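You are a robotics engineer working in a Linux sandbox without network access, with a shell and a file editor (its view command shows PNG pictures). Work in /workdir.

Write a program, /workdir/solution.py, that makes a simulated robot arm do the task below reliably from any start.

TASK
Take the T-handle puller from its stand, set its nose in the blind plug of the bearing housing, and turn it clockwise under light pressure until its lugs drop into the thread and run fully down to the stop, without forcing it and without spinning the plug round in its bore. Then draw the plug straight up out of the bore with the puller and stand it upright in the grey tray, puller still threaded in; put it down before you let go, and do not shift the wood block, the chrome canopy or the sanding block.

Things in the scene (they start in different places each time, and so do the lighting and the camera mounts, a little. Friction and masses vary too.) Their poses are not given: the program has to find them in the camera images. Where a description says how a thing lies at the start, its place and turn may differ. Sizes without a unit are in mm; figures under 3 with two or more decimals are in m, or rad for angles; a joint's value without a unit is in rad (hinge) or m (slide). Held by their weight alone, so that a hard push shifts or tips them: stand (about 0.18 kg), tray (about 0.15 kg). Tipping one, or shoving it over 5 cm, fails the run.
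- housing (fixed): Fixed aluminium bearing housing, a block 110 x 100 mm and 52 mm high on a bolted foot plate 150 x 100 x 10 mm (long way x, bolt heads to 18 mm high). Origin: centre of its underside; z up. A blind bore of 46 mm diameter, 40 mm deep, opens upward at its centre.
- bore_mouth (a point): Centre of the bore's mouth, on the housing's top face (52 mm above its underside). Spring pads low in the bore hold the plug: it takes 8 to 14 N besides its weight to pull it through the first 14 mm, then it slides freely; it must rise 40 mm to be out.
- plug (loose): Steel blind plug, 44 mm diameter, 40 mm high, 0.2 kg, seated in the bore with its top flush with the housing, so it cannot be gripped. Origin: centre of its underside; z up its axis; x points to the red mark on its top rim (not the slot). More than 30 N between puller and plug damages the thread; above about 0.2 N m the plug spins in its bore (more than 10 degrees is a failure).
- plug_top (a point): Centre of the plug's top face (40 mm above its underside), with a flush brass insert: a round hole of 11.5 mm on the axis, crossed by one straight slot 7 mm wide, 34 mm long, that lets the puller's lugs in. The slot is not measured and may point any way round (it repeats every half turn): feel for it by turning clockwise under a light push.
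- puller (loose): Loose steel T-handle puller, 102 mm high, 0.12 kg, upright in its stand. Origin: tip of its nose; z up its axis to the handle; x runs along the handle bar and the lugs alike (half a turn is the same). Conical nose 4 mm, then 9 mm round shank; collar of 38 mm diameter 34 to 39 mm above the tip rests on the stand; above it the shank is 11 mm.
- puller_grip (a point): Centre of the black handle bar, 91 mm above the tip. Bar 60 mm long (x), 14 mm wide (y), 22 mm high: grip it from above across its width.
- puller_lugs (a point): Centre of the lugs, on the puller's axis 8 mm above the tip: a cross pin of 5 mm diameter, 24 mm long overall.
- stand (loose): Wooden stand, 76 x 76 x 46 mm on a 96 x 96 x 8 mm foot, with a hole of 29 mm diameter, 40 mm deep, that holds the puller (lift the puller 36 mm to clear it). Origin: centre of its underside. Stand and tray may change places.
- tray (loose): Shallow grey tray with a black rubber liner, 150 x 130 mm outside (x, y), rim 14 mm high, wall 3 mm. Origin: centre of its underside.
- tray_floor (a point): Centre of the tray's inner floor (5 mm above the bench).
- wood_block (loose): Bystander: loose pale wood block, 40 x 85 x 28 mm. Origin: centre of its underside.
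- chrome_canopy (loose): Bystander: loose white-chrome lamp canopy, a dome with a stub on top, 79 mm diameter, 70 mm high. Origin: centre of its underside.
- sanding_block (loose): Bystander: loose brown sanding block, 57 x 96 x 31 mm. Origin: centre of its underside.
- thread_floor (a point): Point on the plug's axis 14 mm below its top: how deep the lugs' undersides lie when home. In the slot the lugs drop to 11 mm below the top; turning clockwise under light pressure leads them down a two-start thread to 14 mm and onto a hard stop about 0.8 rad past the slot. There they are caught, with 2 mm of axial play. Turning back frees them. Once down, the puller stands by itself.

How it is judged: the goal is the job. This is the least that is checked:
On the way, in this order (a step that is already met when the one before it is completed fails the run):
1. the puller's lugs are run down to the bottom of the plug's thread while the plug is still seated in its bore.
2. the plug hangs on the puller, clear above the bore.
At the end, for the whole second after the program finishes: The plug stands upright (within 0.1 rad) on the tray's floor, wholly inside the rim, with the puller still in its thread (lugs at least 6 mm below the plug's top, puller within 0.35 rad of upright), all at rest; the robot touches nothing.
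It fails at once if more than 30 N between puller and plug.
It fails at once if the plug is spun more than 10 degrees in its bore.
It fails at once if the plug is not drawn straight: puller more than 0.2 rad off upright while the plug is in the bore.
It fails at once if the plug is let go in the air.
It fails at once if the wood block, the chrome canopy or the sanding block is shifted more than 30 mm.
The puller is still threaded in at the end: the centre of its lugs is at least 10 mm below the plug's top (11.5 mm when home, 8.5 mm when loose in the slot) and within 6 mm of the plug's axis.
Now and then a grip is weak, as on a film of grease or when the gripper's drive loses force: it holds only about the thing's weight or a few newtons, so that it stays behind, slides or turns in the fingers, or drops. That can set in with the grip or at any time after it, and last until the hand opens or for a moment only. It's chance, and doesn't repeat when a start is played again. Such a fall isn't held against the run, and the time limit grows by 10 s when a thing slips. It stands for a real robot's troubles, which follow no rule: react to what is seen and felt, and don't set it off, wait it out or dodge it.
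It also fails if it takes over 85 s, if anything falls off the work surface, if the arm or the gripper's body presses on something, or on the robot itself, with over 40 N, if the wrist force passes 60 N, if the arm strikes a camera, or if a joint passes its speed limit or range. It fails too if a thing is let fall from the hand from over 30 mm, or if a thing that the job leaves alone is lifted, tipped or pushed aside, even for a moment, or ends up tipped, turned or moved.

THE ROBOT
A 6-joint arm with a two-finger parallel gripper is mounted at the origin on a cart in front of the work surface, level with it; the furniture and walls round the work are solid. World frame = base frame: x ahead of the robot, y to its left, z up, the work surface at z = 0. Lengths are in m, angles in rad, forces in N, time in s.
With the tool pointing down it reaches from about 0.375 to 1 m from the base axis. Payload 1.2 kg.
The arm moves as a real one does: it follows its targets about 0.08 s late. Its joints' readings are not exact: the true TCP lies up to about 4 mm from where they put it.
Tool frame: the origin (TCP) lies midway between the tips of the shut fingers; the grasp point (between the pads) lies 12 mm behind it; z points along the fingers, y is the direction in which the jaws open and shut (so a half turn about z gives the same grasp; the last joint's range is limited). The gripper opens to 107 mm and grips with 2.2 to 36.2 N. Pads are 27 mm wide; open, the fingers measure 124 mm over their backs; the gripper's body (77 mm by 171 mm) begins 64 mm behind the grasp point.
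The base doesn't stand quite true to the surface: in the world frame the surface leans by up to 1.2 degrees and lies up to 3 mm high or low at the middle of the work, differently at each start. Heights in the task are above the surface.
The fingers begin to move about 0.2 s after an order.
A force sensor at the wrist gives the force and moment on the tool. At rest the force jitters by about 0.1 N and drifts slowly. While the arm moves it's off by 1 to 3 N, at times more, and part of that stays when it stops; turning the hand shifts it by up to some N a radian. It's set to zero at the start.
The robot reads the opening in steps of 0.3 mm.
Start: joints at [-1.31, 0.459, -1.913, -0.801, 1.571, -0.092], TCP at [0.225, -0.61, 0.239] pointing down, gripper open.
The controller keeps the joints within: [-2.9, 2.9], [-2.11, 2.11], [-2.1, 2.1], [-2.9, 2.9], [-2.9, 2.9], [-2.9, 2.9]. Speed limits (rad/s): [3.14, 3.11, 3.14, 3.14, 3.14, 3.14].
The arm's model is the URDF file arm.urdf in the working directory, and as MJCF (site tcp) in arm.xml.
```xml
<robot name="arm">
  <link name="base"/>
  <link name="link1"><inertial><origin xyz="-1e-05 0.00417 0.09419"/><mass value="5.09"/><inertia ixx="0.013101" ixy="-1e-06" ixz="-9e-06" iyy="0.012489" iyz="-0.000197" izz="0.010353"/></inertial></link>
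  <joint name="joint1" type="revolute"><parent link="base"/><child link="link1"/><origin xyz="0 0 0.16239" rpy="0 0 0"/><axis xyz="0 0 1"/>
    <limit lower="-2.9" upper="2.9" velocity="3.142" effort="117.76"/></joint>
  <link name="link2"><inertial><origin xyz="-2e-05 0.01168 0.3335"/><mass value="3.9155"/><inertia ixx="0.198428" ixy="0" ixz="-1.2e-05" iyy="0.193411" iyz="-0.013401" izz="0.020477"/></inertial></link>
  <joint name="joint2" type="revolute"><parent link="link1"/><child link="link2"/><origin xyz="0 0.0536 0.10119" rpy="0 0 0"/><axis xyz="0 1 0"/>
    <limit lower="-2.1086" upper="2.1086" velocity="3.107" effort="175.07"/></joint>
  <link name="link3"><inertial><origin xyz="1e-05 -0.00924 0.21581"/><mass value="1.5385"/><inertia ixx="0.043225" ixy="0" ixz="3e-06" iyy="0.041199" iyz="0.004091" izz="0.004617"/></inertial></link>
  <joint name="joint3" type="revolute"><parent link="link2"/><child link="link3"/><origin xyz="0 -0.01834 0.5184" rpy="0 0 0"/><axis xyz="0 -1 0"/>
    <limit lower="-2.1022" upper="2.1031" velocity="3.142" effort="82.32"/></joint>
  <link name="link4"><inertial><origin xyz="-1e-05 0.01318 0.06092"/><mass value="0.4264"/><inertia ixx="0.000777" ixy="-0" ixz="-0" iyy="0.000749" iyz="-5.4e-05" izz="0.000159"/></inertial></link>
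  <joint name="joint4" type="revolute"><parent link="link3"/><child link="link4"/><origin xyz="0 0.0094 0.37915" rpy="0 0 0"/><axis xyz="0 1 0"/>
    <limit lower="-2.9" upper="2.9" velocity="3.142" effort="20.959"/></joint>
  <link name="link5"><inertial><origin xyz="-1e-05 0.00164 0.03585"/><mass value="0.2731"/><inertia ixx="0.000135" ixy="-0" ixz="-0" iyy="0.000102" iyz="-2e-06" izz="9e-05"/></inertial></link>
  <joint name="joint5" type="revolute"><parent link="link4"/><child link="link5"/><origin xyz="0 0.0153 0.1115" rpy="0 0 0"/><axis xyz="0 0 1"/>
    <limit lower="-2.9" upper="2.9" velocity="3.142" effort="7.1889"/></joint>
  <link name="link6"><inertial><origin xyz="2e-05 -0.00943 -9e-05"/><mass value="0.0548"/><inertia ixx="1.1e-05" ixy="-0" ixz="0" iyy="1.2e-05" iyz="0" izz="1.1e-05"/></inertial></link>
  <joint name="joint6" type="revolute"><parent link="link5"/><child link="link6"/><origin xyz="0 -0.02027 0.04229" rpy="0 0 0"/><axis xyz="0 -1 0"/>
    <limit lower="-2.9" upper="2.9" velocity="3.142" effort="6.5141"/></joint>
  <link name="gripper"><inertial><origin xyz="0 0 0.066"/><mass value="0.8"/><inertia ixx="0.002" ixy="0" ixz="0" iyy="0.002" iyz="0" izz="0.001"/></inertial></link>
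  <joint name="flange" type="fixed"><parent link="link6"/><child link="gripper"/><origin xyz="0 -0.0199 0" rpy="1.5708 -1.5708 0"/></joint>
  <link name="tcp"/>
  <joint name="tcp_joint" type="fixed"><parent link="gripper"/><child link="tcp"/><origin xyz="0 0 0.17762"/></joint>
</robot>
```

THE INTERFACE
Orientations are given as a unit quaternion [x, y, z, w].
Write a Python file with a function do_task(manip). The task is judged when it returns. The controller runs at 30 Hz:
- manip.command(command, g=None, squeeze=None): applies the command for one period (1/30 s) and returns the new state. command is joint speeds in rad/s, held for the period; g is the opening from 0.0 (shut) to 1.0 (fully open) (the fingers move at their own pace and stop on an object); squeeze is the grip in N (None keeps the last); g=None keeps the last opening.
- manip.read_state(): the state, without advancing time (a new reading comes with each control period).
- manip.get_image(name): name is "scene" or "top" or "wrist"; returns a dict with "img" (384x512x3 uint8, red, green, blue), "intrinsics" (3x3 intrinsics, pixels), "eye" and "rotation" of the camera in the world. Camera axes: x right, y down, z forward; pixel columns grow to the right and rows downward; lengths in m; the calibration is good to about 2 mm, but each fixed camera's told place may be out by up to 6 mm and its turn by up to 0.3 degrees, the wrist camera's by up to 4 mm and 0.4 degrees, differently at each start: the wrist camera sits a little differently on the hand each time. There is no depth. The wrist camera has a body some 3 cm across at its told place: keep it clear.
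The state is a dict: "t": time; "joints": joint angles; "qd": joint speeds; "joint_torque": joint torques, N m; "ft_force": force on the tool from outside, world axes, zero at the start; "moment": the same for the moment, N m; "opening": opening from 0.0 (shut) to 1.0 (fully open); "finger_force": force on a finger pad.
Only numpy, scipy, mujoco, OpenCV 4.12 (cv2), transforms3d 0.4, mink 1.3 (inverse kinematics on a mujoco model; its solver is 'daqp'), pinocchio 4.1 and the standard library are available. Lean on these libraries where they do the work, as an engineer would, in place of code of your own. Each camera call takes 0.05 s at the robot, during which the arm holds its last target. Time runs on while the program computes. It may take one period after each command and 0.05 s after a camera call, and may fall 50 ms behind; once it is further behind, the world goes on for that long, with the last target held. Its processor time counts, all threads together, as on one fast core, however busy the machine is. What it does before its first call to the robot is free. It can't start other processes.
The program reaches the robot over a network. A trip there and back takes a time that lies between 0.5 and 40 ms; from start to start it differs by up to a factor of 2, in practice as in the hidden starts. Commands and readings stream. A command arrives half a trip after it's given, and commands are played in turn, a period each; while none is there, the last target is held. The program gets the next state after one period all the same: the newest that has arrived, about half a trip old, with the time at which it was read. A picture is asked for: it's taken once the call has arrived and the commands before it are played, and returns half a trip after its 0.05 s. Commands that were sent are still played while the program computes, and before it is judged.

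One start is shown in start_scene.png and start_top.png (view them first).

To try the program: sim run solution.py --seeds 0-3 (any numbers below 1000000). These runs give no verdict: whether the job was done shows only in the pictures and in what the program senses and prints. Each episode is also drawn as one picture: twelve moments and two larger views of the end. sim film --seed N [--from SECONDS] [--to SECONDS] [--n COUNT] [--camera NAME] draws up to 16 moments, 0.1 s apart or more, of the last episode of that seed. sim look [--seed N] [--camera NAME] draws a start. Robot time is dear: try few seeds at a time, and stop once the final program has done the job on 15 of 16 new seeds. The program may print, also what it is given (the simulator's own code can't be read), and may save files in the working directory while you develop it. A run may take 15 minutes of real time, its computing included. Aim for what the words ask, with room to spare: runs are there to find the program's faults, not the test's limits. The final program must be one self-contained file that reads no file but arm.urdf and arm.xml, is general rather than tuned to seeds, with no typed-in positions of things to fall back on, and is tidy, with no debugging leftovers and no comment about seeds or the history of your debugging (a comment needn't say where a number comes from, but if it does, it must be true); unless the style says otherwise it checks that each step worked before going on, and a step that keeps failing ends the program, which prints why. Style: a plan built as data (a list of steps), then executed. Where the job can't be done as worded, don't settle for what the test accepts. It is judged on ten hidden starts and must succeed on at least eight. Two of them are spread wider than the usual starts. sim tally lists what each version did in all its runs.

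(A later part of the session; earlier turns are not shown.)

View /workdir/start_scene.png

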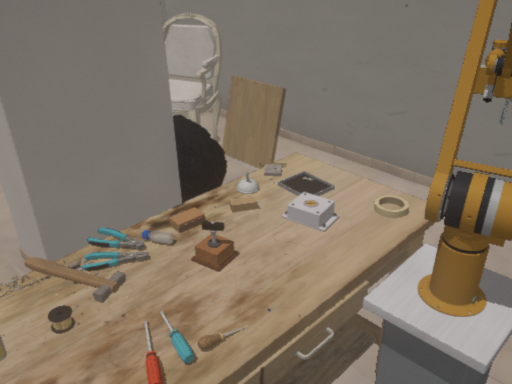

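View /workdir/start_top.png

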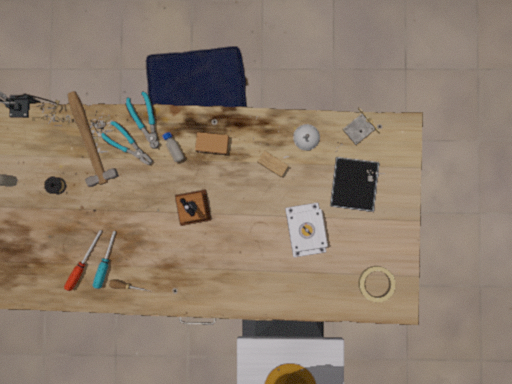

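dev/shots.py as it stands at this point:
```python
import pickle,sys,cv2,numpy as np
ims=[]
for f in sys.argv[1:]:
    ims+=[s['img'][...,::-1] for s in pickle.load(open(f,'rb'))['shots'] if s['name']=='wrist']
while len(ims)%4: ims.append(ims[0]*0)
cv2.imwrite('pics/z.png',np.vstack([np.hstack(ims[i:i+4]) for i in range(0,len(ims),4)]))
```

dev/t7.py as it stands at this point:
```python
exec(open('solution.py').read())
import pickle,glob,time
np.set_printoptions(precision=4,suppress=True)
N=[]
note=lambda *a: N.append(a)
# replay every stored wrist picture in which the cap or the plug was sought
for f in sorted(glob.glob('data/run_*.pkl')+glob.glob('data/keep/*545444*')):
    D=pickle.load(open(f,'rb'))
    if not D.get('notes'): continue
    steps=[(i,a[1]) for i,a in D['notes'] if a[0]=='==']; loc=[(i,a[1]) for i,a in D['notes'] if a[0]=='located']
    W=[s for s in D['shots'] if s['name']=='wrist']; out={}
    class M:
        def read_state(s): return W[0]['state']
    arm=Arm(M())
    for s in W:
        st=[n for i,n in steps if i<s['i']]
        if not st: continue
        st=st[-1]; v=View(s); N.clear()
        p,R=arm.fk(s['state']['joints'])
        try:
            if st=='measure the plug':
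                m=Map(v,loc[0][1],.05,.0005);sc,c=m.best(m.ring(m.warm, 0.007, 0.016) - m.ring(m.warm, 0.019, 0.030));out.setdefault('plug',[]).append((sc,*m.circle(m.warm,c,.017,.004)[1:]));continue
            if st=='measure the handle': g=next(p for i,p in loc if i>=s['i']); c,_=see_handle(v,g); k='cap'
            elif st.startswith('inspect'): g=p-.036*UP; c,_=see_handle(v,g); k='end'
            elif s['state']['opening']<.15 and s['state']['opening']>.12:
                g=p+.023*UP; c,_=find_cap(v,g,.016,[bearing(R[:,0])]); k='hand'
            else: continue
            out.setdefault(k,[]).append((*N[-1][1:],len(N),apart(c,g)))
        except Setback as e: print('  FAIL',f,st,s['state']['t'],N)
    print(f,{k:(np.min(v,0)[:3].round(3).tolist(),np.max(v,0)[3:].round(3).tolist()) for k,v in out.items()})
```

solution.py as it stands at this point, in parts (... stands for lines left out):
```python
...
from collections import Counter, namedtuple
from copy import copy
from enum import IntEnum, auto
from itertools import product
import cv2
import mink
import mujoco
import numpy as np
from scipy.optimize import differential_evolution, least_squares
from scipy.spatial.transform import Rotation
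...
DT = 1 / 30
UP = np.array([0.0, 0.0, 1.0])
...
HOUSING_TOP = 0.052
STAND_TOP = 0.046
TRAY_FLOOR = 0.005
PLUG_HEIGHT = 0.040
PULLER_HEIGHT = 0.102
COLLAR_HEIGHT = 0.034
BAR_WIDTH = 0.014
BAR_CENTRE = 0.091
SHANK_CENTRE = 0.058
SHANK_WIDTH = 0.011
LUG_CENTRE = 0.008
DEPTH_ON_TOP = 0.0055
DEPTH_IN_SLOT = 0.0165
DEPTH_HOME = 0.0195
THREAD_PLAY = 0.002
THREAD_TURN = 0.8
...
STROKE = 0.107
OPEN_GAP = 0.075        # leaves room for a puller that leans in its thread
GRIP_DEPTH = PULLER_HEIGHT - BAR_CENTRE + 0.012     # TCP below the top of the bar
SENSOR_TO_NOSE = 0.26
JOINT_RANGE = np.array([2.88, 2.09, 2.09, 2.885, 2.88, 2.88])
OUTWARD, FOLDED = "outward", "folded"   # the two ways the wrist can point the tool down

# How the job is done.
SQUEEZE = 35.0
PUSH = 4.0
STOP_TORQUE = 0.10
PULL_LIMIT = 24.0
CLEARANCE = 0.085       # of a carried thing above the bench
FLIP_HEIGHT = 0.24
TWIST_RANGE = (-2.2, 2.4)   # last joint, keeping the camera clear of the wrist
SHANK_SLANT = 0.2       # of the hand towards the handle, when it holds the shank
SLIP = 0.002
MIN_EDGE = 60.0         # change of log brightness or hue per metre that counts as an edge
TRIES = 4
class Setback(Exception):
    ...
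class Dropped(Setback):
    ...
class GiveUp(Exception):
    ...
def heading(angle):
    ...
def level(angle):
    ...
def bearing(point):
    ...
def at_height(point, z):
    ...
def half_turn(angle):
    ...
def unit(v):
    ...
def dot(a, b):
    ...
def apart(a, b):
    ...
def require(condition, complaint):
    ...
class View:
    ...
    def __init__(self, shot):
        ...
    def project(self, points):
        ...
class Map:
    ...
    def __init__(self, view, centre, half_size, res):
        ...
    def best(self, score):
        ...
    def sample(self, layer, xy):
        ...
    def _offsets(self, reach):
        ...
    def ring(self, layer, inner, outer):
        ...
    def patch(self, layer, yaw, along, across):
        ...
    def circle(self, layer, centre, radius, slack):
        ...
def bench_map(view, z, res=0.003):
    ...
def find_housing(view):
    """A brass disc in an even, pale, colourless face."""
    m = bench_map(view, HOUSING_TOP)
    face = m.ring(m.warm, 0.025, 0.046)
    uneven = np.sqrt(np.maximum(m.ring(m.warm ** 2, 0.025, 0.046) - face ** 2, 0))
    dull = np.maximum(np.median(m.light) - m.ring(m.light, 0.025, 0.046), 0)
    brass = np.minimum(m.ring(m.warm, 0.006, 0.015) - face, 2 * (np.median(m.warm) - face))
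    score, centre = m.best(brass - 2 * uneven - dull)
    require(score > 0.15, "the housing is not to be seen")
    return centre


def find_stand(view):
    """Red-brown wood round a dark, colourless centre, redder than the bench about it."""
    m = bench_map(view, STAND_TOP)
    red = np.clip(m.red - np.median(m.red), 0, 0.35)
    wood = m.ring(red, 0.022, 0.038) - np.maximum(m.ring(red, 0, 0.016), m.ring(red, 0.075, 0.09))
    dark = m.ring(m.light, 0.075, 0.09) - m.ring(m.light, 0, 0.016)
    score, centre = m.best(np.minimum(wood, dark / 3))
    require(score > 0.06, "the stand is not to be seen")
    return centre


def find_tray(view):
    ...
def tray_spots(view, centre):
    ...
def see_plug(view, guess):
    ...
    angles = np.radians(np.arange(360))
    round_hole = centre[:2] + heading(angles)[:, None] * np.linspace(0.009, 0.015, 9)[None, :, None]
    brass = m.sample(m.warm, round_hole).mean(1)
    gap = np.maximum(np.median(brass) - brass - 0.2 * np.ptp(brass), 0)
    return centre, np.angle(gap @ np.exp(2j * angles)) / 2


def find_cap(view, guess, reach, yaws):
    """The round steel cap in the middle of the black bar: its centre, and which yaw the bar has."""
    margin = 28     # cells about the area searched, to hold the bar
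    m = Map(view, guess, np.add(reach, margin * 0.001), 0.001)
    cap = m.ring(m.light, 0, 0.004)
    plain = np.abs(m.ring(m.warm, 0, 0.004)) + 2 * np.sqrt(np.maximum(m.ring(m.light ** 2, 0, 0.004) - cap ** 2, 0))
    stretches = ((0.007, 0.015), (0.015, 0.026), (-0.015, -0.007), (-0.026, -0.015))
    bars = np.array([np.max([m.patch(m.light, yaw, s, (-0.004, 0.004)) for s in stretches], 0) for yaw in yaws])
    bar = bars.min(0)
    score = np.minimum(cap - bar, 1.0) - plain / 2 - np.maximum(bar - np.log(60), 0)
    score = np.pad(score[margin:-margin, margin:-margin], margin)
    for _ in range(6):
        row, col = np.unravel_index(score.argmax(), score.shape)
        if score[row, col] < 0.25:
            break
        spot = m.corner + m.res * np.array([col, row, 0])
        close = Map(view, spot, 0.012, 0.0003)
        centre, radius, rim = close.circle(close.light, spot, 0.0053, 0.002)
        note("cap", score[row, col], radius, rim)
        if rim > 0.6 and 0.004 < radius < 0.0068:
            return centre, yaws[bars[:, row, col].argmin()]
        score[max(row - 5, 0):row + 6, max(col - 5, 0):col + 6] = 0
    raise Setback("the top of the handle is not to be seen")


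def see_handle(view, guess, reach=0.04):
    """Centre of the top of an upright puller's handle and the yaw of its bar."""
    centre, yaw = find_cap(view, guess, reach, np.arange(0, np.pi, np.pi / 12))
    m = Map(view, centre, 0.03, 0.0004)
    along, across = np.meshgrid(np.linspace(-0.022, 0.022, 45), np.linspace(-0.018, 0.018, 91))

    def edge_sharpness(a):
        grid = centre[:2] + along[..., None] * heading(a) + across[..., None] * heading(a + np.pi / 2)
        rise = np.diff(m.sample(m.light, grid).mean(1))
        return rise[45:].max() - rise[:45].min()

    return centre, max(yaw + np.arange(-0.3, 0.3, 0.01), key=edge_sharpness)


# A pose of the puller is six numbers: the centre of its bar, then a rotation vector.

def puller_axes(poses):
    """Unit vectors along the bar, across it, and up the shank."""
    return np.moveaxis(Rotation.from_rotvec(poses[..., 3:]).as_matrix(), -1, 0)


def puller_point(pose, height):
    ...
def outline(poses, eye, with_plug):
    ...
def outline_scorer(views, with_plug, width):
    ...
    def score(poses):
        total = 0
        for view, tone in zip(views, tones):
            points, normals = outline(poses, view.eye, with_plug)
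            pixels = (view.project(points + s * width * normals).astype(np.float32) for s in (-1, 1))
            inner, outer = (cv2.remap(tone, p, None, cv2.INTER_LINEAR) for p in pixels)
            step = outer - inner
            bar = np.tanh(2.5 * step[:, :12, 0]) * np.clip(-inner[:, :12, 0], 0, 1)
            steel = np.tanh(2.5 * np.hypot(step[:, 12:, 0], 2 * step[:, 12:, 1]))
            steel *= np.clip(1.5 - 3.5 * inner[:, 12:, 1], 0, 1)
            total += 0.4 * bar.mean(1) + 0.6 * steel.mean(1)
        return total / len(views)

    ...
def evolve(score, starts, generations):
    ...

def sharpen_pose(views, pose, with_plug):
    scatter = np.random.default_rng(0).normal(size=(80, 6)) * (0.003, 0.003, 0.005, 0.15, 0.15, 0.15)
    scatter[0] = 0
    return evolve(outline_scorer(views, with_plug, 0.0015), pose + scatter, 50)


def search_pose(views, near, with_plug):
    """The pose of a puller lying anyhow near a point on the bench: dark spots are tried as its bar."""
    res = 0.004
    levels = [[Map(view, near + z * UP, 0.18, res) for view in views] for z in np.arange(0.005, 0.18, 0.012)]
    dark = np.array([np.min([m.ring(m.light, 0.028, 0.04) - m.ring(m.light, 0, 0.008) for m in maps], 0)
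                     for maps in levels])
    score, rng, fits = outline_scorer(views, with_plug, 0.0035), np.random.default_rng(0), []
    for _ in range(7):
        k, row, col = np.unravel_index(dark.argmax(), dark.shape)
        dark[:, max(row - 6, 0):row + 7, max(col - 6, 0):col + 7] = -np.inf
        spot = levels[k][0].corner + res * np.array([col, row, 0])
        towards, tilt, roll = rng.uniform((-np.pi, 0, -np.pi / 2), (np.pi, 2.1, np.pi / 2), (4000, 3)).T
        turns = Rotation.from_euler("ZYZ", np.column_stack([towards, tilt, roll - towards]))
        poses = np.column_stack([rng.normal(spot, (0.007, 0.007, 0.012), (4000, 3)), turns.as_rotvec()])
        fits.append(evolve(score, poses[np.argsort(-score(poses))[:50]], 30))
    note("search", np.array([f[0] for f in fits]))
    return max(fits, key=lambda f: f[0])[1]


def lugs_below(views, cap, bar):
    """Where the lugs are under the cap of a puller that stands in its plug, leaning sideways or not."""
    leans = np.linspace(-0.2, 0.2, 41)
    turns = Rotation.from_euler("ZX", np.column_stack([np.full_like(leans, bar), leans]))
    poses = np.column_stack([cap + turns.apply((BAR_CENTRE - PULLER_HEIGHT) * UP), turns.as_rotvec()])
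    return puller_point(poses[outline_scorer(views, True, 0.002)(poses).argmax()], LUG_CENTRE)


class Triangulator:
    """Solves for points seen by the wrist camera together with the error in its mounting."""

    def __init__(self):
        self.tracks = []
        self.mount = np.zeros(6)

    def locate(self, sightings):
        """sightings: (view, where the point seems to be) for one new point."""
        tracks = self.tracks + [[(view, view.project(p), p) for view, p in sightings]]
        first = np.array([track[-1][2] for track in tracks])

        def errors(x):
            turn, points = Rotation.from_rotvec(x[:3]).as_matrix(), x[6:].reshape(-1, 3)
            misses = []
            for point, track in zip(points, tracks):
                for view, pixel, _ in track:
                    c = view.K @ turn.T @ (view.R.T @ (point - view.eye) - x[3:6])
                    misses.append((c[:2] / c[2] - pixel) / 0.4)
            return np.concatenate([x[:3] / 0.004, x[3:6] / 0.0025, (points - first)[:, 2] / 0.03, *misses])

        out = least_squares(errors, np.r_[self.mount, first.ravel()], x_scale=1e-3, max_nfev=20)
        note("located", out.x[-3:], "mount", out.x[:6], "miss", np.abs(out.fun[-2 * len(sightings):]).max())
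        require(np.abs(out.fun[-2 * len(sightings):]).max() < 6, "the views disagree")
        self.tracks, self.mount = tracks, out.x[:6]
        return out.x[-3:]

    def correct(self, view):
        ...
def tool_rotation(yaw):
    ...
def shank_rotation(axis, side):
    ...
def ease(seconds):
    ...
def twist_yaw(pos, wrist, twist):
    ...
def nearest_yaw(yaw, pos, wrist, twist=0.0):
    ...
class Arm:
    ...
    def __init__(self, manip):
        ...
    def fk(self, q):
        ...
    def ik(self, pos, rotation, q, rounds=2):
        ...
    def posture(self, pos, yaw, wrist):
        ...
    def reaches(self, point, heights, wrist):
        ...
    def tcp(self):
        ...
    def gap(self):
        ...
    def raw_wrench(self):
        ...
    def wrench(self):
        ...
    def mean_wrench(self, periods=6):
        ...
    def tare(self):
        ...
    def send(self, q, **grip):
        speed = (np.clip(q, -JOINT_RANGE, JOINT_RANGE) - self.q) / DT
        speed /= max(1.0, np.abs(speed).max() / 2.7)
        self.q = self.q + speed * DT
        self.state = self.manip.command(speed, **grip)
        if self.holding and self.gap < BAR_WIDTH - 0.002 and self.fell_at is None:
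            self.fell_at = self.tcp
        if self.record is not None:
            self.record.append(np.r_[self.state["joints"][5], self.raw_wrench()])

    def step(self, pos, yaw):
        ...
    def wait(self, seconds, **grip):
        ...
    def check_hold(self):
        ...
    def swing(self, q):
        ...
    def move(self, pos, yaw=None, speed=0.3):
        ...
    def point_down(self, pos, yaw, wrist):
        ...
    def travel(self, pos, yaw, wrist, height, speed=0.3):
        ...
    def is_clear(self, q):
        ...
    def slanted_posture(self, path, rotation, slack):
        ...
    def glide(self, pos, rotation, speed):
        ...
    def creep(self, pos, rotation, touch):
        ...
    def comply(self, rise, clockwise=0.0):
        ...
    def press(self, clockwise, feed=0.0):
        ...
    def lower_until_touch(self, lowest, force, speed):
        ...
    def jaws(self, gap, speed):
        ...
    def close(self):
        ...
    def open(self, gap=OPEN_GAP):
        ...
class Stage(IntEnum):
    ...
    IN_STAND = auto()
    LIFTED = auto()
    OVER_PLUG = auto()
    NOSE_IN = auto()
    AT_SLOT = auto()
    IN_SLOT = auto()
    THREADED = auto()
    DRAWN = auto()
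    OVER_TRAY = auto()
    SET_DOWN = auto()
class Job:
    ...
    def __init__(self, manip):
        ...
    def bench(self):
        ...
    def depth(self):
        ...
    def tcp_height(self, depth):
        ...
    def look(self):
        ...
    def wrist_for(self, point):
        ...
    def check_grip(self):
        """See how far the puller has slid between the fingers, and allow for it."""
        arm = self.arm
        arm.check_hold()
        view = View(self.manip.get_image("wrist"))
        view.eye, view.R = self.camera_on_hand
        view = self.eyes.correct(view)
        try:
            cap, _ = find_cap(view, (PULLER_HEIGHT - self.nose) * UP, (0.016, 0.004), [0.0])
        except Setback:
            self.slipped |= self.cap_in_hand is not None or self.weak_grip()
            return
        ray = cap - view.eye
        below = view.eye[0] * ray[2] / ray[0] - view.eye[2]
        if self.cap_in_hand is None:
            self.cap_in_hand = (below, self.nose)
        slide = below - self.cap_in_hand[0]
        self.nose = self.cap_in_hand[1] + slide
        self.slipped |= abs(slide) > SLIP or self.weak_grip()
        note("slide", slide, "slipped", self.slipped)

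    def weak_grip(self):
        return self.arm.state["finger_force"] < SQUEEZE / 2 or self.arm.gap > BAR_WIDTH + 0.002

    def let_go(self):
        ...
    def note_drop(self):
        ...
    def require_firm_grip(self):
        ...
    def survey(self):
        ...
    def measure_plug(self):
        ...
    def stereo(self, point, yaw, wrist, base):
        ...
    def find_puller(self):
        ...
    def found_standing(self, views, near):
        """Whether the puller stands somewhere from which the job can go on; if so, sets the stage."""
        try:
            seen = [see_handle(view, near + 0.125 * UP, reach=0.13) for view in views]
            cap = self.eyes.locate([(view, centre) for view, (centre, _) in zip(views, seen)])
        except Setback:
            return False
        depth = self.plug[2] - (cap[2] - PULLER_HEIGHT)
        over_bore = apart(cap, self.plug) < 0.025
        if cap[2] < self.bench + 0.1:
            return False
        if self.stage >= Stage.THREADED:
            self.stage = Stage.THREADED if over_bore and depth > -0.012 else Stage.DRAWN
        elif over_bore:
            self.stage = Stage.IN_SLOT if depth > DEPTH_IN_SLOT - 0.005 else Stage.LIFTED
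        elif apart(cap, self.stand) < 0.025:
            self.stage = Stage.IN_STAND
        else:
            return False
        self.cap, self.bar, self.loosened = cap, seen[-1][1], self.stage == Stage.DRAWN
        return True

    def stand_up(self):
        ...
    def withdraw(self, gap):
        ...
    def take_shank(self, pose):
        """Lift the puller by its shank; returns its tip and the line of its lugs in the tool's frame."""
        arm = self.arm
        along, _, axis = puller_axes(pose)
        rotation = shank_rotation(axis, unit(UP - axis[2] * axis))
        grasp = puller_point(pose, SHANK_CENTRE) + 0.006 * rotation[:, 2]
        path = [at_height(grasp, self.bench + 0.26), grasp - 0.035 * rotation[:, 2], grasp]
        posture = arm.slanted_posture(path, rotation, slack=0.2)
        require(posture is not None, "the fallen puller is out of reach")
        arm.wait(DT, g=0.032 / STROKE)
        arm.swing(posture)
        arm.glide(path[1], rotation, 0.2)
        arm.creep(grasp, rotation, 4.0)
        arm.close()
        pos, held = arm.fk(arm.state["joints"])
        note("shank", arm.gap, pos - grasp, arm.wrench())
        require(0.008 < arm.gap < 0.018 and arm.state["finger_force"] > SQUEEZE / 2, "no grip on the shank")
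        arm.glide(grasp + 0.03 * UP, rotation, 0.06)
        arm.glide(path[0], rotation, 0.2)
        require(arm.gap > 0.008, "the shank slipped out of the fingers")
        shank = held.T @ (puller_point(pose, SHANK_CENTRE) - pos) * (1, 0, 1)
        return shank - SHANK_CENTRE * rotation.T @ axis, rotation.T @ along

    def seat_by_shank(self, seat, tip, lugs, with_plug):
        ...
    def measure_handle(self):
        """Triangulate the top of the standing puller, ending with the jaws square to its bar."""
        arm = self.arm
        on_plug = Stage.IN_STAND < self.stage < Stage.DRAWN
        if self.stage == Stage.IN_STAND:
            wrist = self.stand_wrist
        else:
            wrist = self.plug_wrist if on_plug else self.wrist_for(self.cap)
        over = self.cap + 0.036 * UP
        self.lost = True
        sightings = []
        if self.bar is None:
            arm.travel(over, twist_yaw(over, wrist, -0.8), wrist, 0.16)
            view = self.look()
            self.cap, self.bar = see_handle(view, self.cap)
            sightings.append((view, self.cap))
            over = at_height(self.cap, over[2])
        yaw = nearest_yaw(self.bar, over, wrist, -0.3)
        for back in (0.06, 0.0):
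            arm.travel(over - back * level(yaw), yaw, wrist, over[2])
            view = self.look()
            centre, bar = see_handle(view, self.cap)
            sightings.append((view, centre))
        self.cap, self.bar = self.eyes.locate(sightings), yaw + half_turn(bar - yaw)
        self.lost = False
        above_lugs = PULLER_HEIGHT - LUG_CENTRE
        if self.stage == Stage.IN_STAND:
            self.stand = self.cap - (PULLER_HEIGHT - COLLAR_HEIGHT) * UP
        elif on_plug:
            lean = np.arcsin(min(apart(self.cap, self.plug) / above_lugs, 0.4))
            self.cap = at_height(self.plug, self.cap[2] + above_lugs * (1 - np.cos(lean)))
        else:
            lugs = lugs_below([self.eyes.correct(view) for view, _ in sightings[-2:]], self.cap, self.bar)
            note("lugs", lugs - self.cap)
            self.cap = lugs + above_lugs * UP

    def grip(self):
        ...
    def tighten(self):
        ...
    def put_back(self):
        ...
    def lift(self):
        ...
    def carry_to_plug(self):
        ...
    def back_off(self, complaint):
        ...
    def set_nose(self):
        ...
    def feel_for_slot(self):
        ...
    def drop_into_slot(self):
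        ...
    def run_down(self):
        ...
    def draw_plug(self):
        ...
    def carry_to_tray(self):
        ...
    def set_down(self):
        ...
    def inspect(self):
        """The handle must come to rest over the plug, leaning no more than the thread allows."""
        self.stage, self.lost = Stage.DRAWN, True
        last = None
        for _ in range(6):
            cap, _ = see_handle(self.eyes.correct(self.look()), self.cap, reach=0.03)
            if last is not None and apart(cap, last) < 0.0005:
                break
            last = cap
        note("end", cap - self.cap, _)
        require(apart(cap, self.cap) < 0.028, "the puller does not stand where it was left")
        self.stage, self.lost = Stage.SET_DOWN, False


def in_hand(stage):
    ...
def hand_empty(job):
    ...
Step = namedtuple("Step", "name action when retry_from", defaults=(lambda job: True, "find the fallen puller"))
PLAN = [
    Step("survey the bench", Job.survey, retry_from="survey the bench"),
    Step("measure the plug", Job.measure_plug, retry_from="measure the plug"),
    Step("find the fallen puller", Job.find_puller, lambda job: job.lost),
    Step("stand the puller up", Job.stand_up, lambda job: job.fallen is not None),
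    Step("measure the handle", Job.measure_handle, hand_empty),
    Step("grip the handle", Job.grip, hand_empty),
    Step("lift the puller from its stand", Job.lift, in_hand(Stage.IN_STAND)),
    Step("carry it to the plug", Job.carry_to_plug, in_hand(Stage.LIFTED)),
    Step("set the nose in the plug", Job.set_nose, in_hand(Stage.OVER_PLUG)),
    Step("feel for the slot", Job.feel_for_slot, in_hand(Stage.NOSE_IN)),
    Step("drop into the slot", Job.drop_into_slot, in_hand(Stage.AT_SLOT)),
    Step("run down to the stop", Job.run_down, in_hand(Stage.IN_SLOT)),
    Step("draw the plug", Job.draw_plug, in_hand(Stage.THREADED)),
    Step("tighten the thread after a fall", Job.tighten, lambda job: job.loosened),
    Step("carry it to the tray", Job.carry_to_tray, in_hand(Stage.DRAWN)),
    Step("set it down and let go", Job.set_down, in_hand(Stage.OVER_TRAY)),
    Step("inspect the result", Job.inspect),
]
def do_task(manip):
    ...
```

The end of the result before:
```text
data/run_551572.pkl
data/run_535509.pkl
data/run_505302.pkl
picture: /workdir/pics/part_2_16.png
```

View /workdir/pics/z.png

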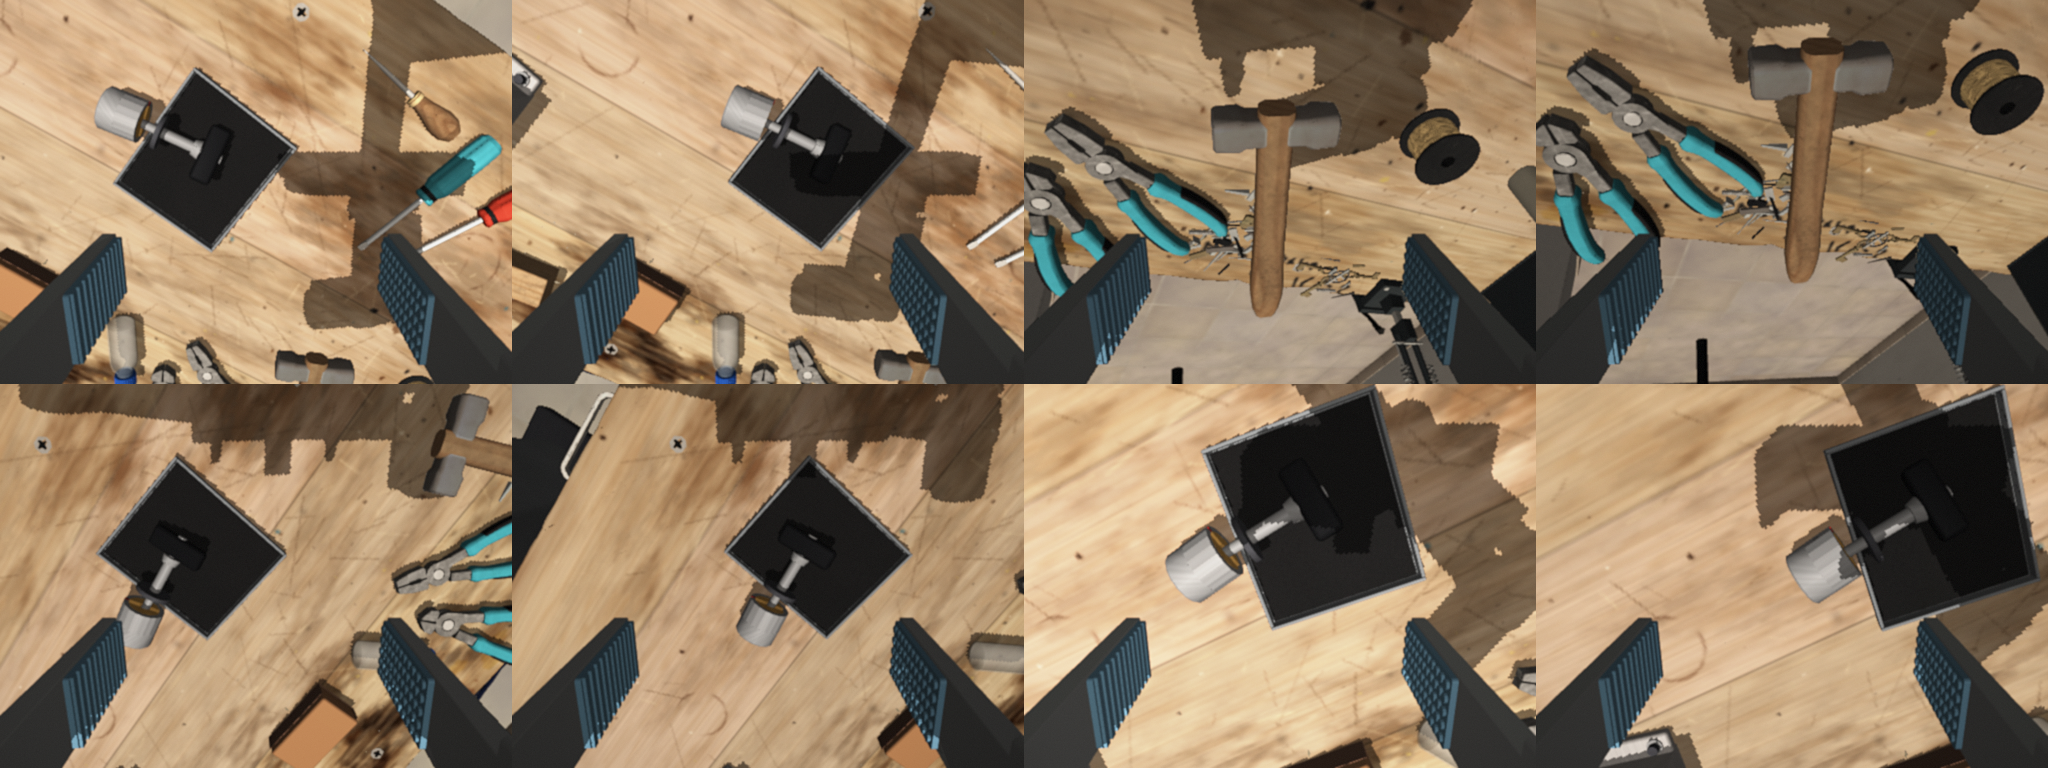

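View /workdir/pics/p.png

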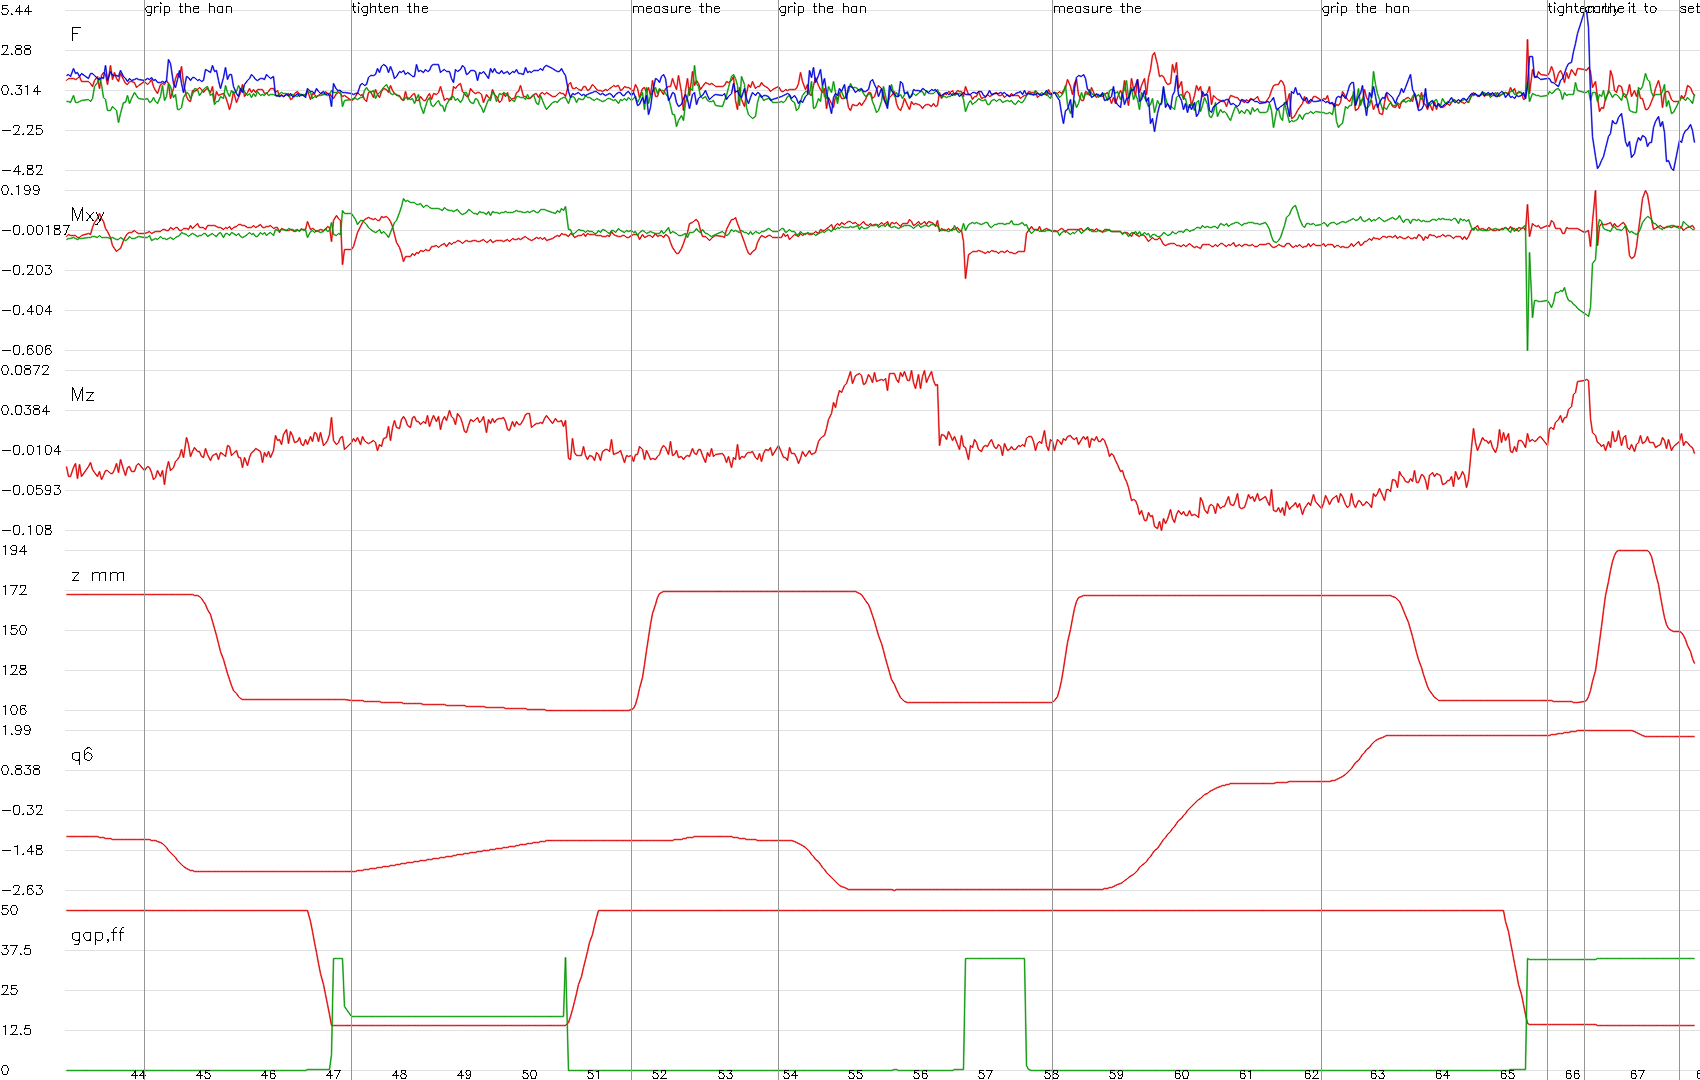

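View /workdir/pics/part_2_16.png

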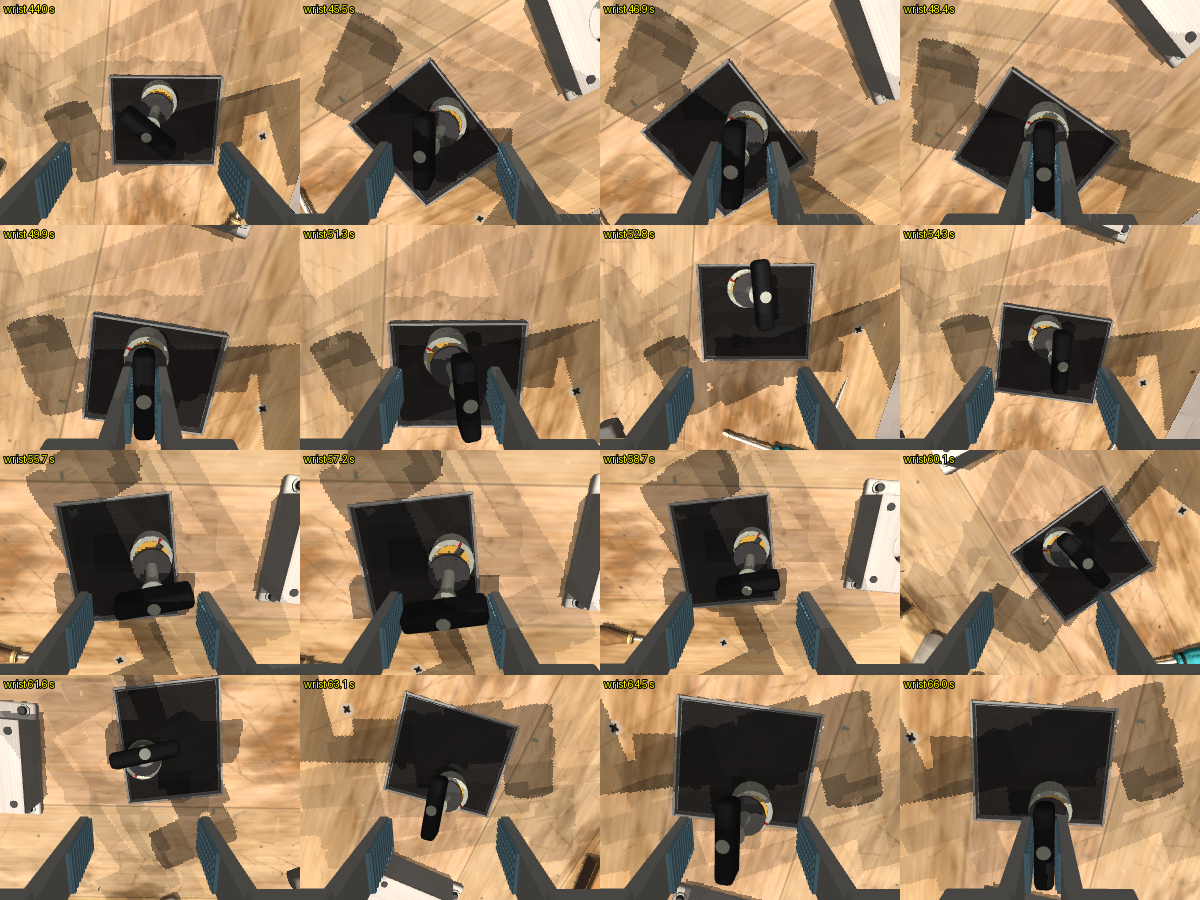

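```bash
cd /workdir; python3 - <<'E'
exec(open('dev/ed.py').read())
rep('''    """The round steel cap in the middle of the black bar: its centre, and which yaw the bar has."""''','''    """Centre of the round steel cap in the middle of the black bar, which lies at one of the yaws."""''')
rep("def find_cap(view, guess, reach, yaws):","def see_cap(view, guess, reach=0.04, yaws=np.arange(12) * np.pi / 12):")
rep('''    bars = np.array([np.max([m.patch(m.light, yaw, s, (-0.004, 0.004)) for s in stretches], 0) for yaw in yaws])
    bar = bars.min(0)
''','''    bar = np.min([np.max([m.patch(m.light, yaw, s, (-0.004, 0.004)) for s in stretches], 0) for yaw in yaws], 0)
''')
rep("return centre, yaws[bars[:, row, col].argmin()]","return centre")
between("def see_handle(","# A pose of the puller",'''def bar_yaw(sightings):
    """The yaw of the bar, from (view, centre of the cap) pairs: first by its darkness, then by its edges."""
    maps = [(Map(view, cap, 0.036, 0.0004), cap[:2]) for view, cap in sightings]
    stations = np.linspace(0.007, 0.026, 20)
    along, across = np.meshgrid(np.r_[-stations, stations], np.linspace(-0.018, 0.018, 91))

    def strips(yaw):
        offsets = along[..., None] * heading(yaw) + across[..., None] * heading(yaw + np.pi / 2)
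        return np.array([m.sample(m.light, cap + offsets) for m, cap in maps])

    def edge_sharpness(yaw):
        rise = np.diff(strips(yaw).mean(2))
        return (rise[:, 45:].max(1) - rise[:, :45].min(1)).sum()

    rough = min(np.arange(0, np.pi, 0.08), key=lambda yaw: strips(yaw)[:, 35:56].max(0).mean())
    return max(rough + np.arange(-0.3, 0.3, 0.015), key=edge_sharpness)


''')
rep("cap, _ = find_cap(view,","cap = see_cap(view,")
rep("cap, _ = see_handle(self.eyes.correct(self.look()), self.cap, reach=0.03)","cap = see_cap(self.eyes.correct(self.look()), self.cap, reach=0.03)")
rep('note("end", cap - self.cap, _)','note("end", cap - self.cap)')
rep('''            seen = [see_handle(view, near + 0.125 * UP, reach=0.13) for view in views]
            cap = self.eyes.locate([(view, centre) for view, (centre, _) in zip(views, seen)])
''','''            sightings = [(view, see_cap(view, near + 0.125 * UP, reach=0.13)) for view in views]
            cap = self.eyes.locate(sightings, learn=False)
''')
rep("cap, seen[-1][1], self.stage","cap, bar_yaw(sightings), self.stage")
rep("def locate(self, sightings):","def locate(self, sightings, learn=True):")
rep("        self.tracks, self.mount = tracks, out.x[:6]","        if learn:\n            self.tracks, self.mount = tracks, out.x[:6]")
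rep('''            self.cap, self.bar = see_handle(view, self.cap)
            sightings.append((view, self.cap))
''','''            self.cap = see_cap(view, self.cap)
            sightings.append((view, self.cap))
            self.bar = bar_yaw(sightings)
''')
rep('''            centre, bar = see_handle(view, self.cap)
            sightings.append((view, centre))
        self.cap, self.bar = self.eyes.locate(sightings), yaw + half_turn(bar - yaw)
''','''            sightings.append((view, see_cap(view, self.cap)))
        self.cap, self.bar = self.eyes.locate(sightings), yaw + half_turn(bar_yaw(sightings) - yaw)
''')
rep('''["finger_force"] < SQUEEZE / 2''','''["finger_force"] < FIRM''')
rep('''["finger_force"] > SQUEEZE / 2''','''["finger_force"] > FIRM''')
rep("PUSH = 4.0\n","FIRM = 0.8 * SQUEEZE\nPUSH = 4.0\n")
rep("max() / 2.7)","max() / 2.5)")
rep("bar = np.tanh(2.5 * step[:, :12, 0]) * np.clip(-inner[:, :12, 0], 0, 1)","bar = (0.3 + 0.7 * np.tanh(3.5 * step[:, :12, 0])) * np.clip(-inner[:, :12, 0] / 1.3, 0, 1)")
between("def search_pose(","def lugs_below(",'''def blobs(views, near, layer, radius, count):
    """Points above the bench, near a point on it, where the layer is higher than about them in every view."""
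    res, reach = 0.004, 0.17
    levels = [[Map(view, near + z * UP, reach, res) for view in views] for z in np.arange(0.005, 0.13, 0.012)]
    score = np.array([np.min([m.ring(layer(m), 0, radius) - m.ring(layer(m), 0.03, 0.045) for m in maps], 0)
                      for maps in levels])
    cells = np.indices(score.shape[1:]) * res
    score[:, np.hypot(*(cells - reach)) > reach] = -np.inf
    for _ in range(count):
        k, row, col = np.unravel_index(score.argmax(), score.shape)
        score[:, max(row - 6, 0):row + 7, max(col - 6, 0):col + 7] = -np.inf
        yield levels[k][0].corner + res * np.array([col, row, 0])


def search_pose(views, near, with_plug):
    """The pose of a puller lying anyhow: dark spots are tried as its bar, pale grey ones as the plug."""
    anchors = [(spot, BAR_CENTRE) for spot in blobs(views, near, lambda m: -m.light, 0.008, 5)]
    if with_plug:
        anchors += [(spot, 0.0) for spot in blobs(views, near, lambda m: 0.4 * m.light - 2 * m.warm, 0.016, 3)]
    score, rng, fits = outline_scorer(views, with_plug, 0.0035), np.random.default_rng(0), []
    for spot, height in anchors:
        towards, tilt, roll = rng.uniform((-np.pi, 0.5, -np.pi / 2), (np.pi, 2.1, np.pi / 2), (4000, 3)).T
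        turns = Rotation.from_euler("ZYZ", np.column_stack([towards, tilt, roll - towards]))
        centres = rng.normal(spot, (0.006, 0.006, 0.01), (4000, 3)) + turns.apply((BAR_CENTRE - height) * UP)
        poses = np.column_stack([centres, turns.as_rotvec()])
        fits.append(evolve(score, poses[np.argsort(-score(poses))[:50]], 35))
    note("search", np.array([f[0] for f in fits]))
    return max(fits, key=lambda f: f[0])[1]


''')
save()
E
cat > dev/t10.py <<'E'
exec(open('solution.py').read())
import pickle,time
note=lambda *a: print(*a) if a[0]!='cap' else 0
np.set_printoptions(precision=3,suppress=True)
def W(f,t): return [s for s in pickle.load(open(f,'rb'))['shots'] if s['name']=='wrist' and s['state']['t']>t]
A=W('data/keep/run_551572.pkl',37);B=W('data/keep/run_535509.pkl',20);C=W('data/keep/run_512201.pkl',19.5)
ims=[]
for S,pl,extra in ((A[0:2],1,A[6:8]),(A[4:6],1,A[6:8]),(A[8:10],1,A[10:12]),(A[12:14],1,A[6:8]),(B[:2],0,B[2:4]),([C[0],C[2]],0,[])):
    V=[View(s) for s in S]; near=at_height(np.mean([v.eye+v.R[:,2]*.42 for v in V],0),0.005)
    t=time.time();p=search_pose(V,near,pl); V+=[View(s) for s in extra]; sc,p=sharpen_pose(V,p,pl);print(round(sc,2),p[:3],puller_axes(p)[2],round(time.time()-t,2))
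    for v in (V[0],V[-1]):
        im=v.img[...,::-1].astype('u1')
        for u in v.project(outline(p[None],v.eye,pl)[0][0]): cv2.circle(im,tuple(np.round(u).astype(int)),1,(0,255,0),-1)
        ims.append(im)
cv2.imwrite('pics/z.png',np.vstack([np.hstack(ims[i:i+4]) for i in (0,4,8)]))
import glob
for f in sorted(glob.glob('data/run_*.pkl')):
    D=pickle.load(open(f,'rb'))
    for i,a in D.get('notes',[]):
        if a[0]=='located' and a[1][2]>.1:
            S=[s for s in D['shots'] if s['name']=='wrist' and s['i']<=i][-2:]
            si=[(View(s),see_cap(View(s),a[1])) for s in S]
            print(f,i,round(half_turn(bar_yaw(si)-D['log'][i-1]['yaw']),2),round(half_turn(bar_yaw(si[1:])-D['log'][i-1]['yaw']),2),'old',round(half_turn(D['log'][min(i+45,len(D['log'])-1)]['yaw']-D['log'][i-1]['yaw']),2))
E
OMP_NUM_THREADS=1 python3 dev/t10.py
```

View /workdir/pics/z.png

```text
search [0.619 0.742 0.578 0.603 0.658 0.667 0.483 0.486]
0.56 [0.416 0.293 0.028] [-0.533  0.353  0.769] 0.86
search [0.638 0.577 0.676 0.578 0.598 0.782 0.651 0.678]
0.7 [0.449 0.34  0.029] [-0.075  0.996  0.041] 0.84
search [0.662 0.626 0.606 0.664 0.52  0.52  0.838 0.514]
0.68 [0.448 0.335 0.03 ] [-0.071  0.995  0.07 ] 0.88
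search [0.612 0.584 0.575 0.6   0.628 0.756 0.415 0.471]
0.68 [0.445 0.336 0.045] [-0.106  0.97   0.218] 0.89
search [0.929 0.723 0.747 0.282 0.522]
0.72 [ 0.641 -0.135  0.056] [0.328 0.778 0.536] 0.62
search [0.943 0.947 0.393 0.348 0.428]
0.87 [0.54  0.112 0.034] [ 0.338 -0.902  0.267] 0.55
data/run_492363.pkl 404 -0.0 -0.01 old -0.02
data/run_493561.pkl 370 -0.01 -0.01 old 0.0
data/run_493561.pkl 1300 -0.0 -0.01 old -0.0
data/run_504011.pkl 380 0.02 0.0 old 0.0
data/run_504011.pkl 827 -0.09 -0.09 old 0.0
data/run_504011.pkl 1044 0.0 -0.0 old -0.0
data/run_504011.pkl 1224 -0.07 -0.07 old -0.0
data/run_504011.pkl 1484 -0.02 -0.01 old -0.0
data/run_504011.pkl 1851 0.08 0.09 old 0.09
data/run_505302.pkl 385 -0.0 -0.01 old -0.01
data/run_505302.pkl 1195 -1.16 -1.18 old 1.12
data/run_505302.pkl 1252 1.06 -1.4 old 0.9
data/run_505302.pkl 1536 -0.26 -1.07 old 1.47
data/run_505302.pkl 1782 -1.36 -1.34 old -1.34
data/run_508129.pkl 372 -0.01 -0.0 old 0.0
data/run_512201.pkl 391 0.01 0.01 old 0.0
data/run_516626.pkl 377 -0.02 -0.02 old -0.01
data/run_516626.pkl 543 -0.0 -0.0 old 0.0
data/run_531586.pkl 392 0.01 0.01 old 0.01
data/run_535509.pkl 375 -0.0 -0.0 old -0.01
data/run_535509.pkl 1497 0.01 0.01 old 0.01
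data/run_545444.pkl 415 -0.0 -0.0 old 0.0
data/run_551572.pkl 373 -0.0 -0.01 old -0.01
```

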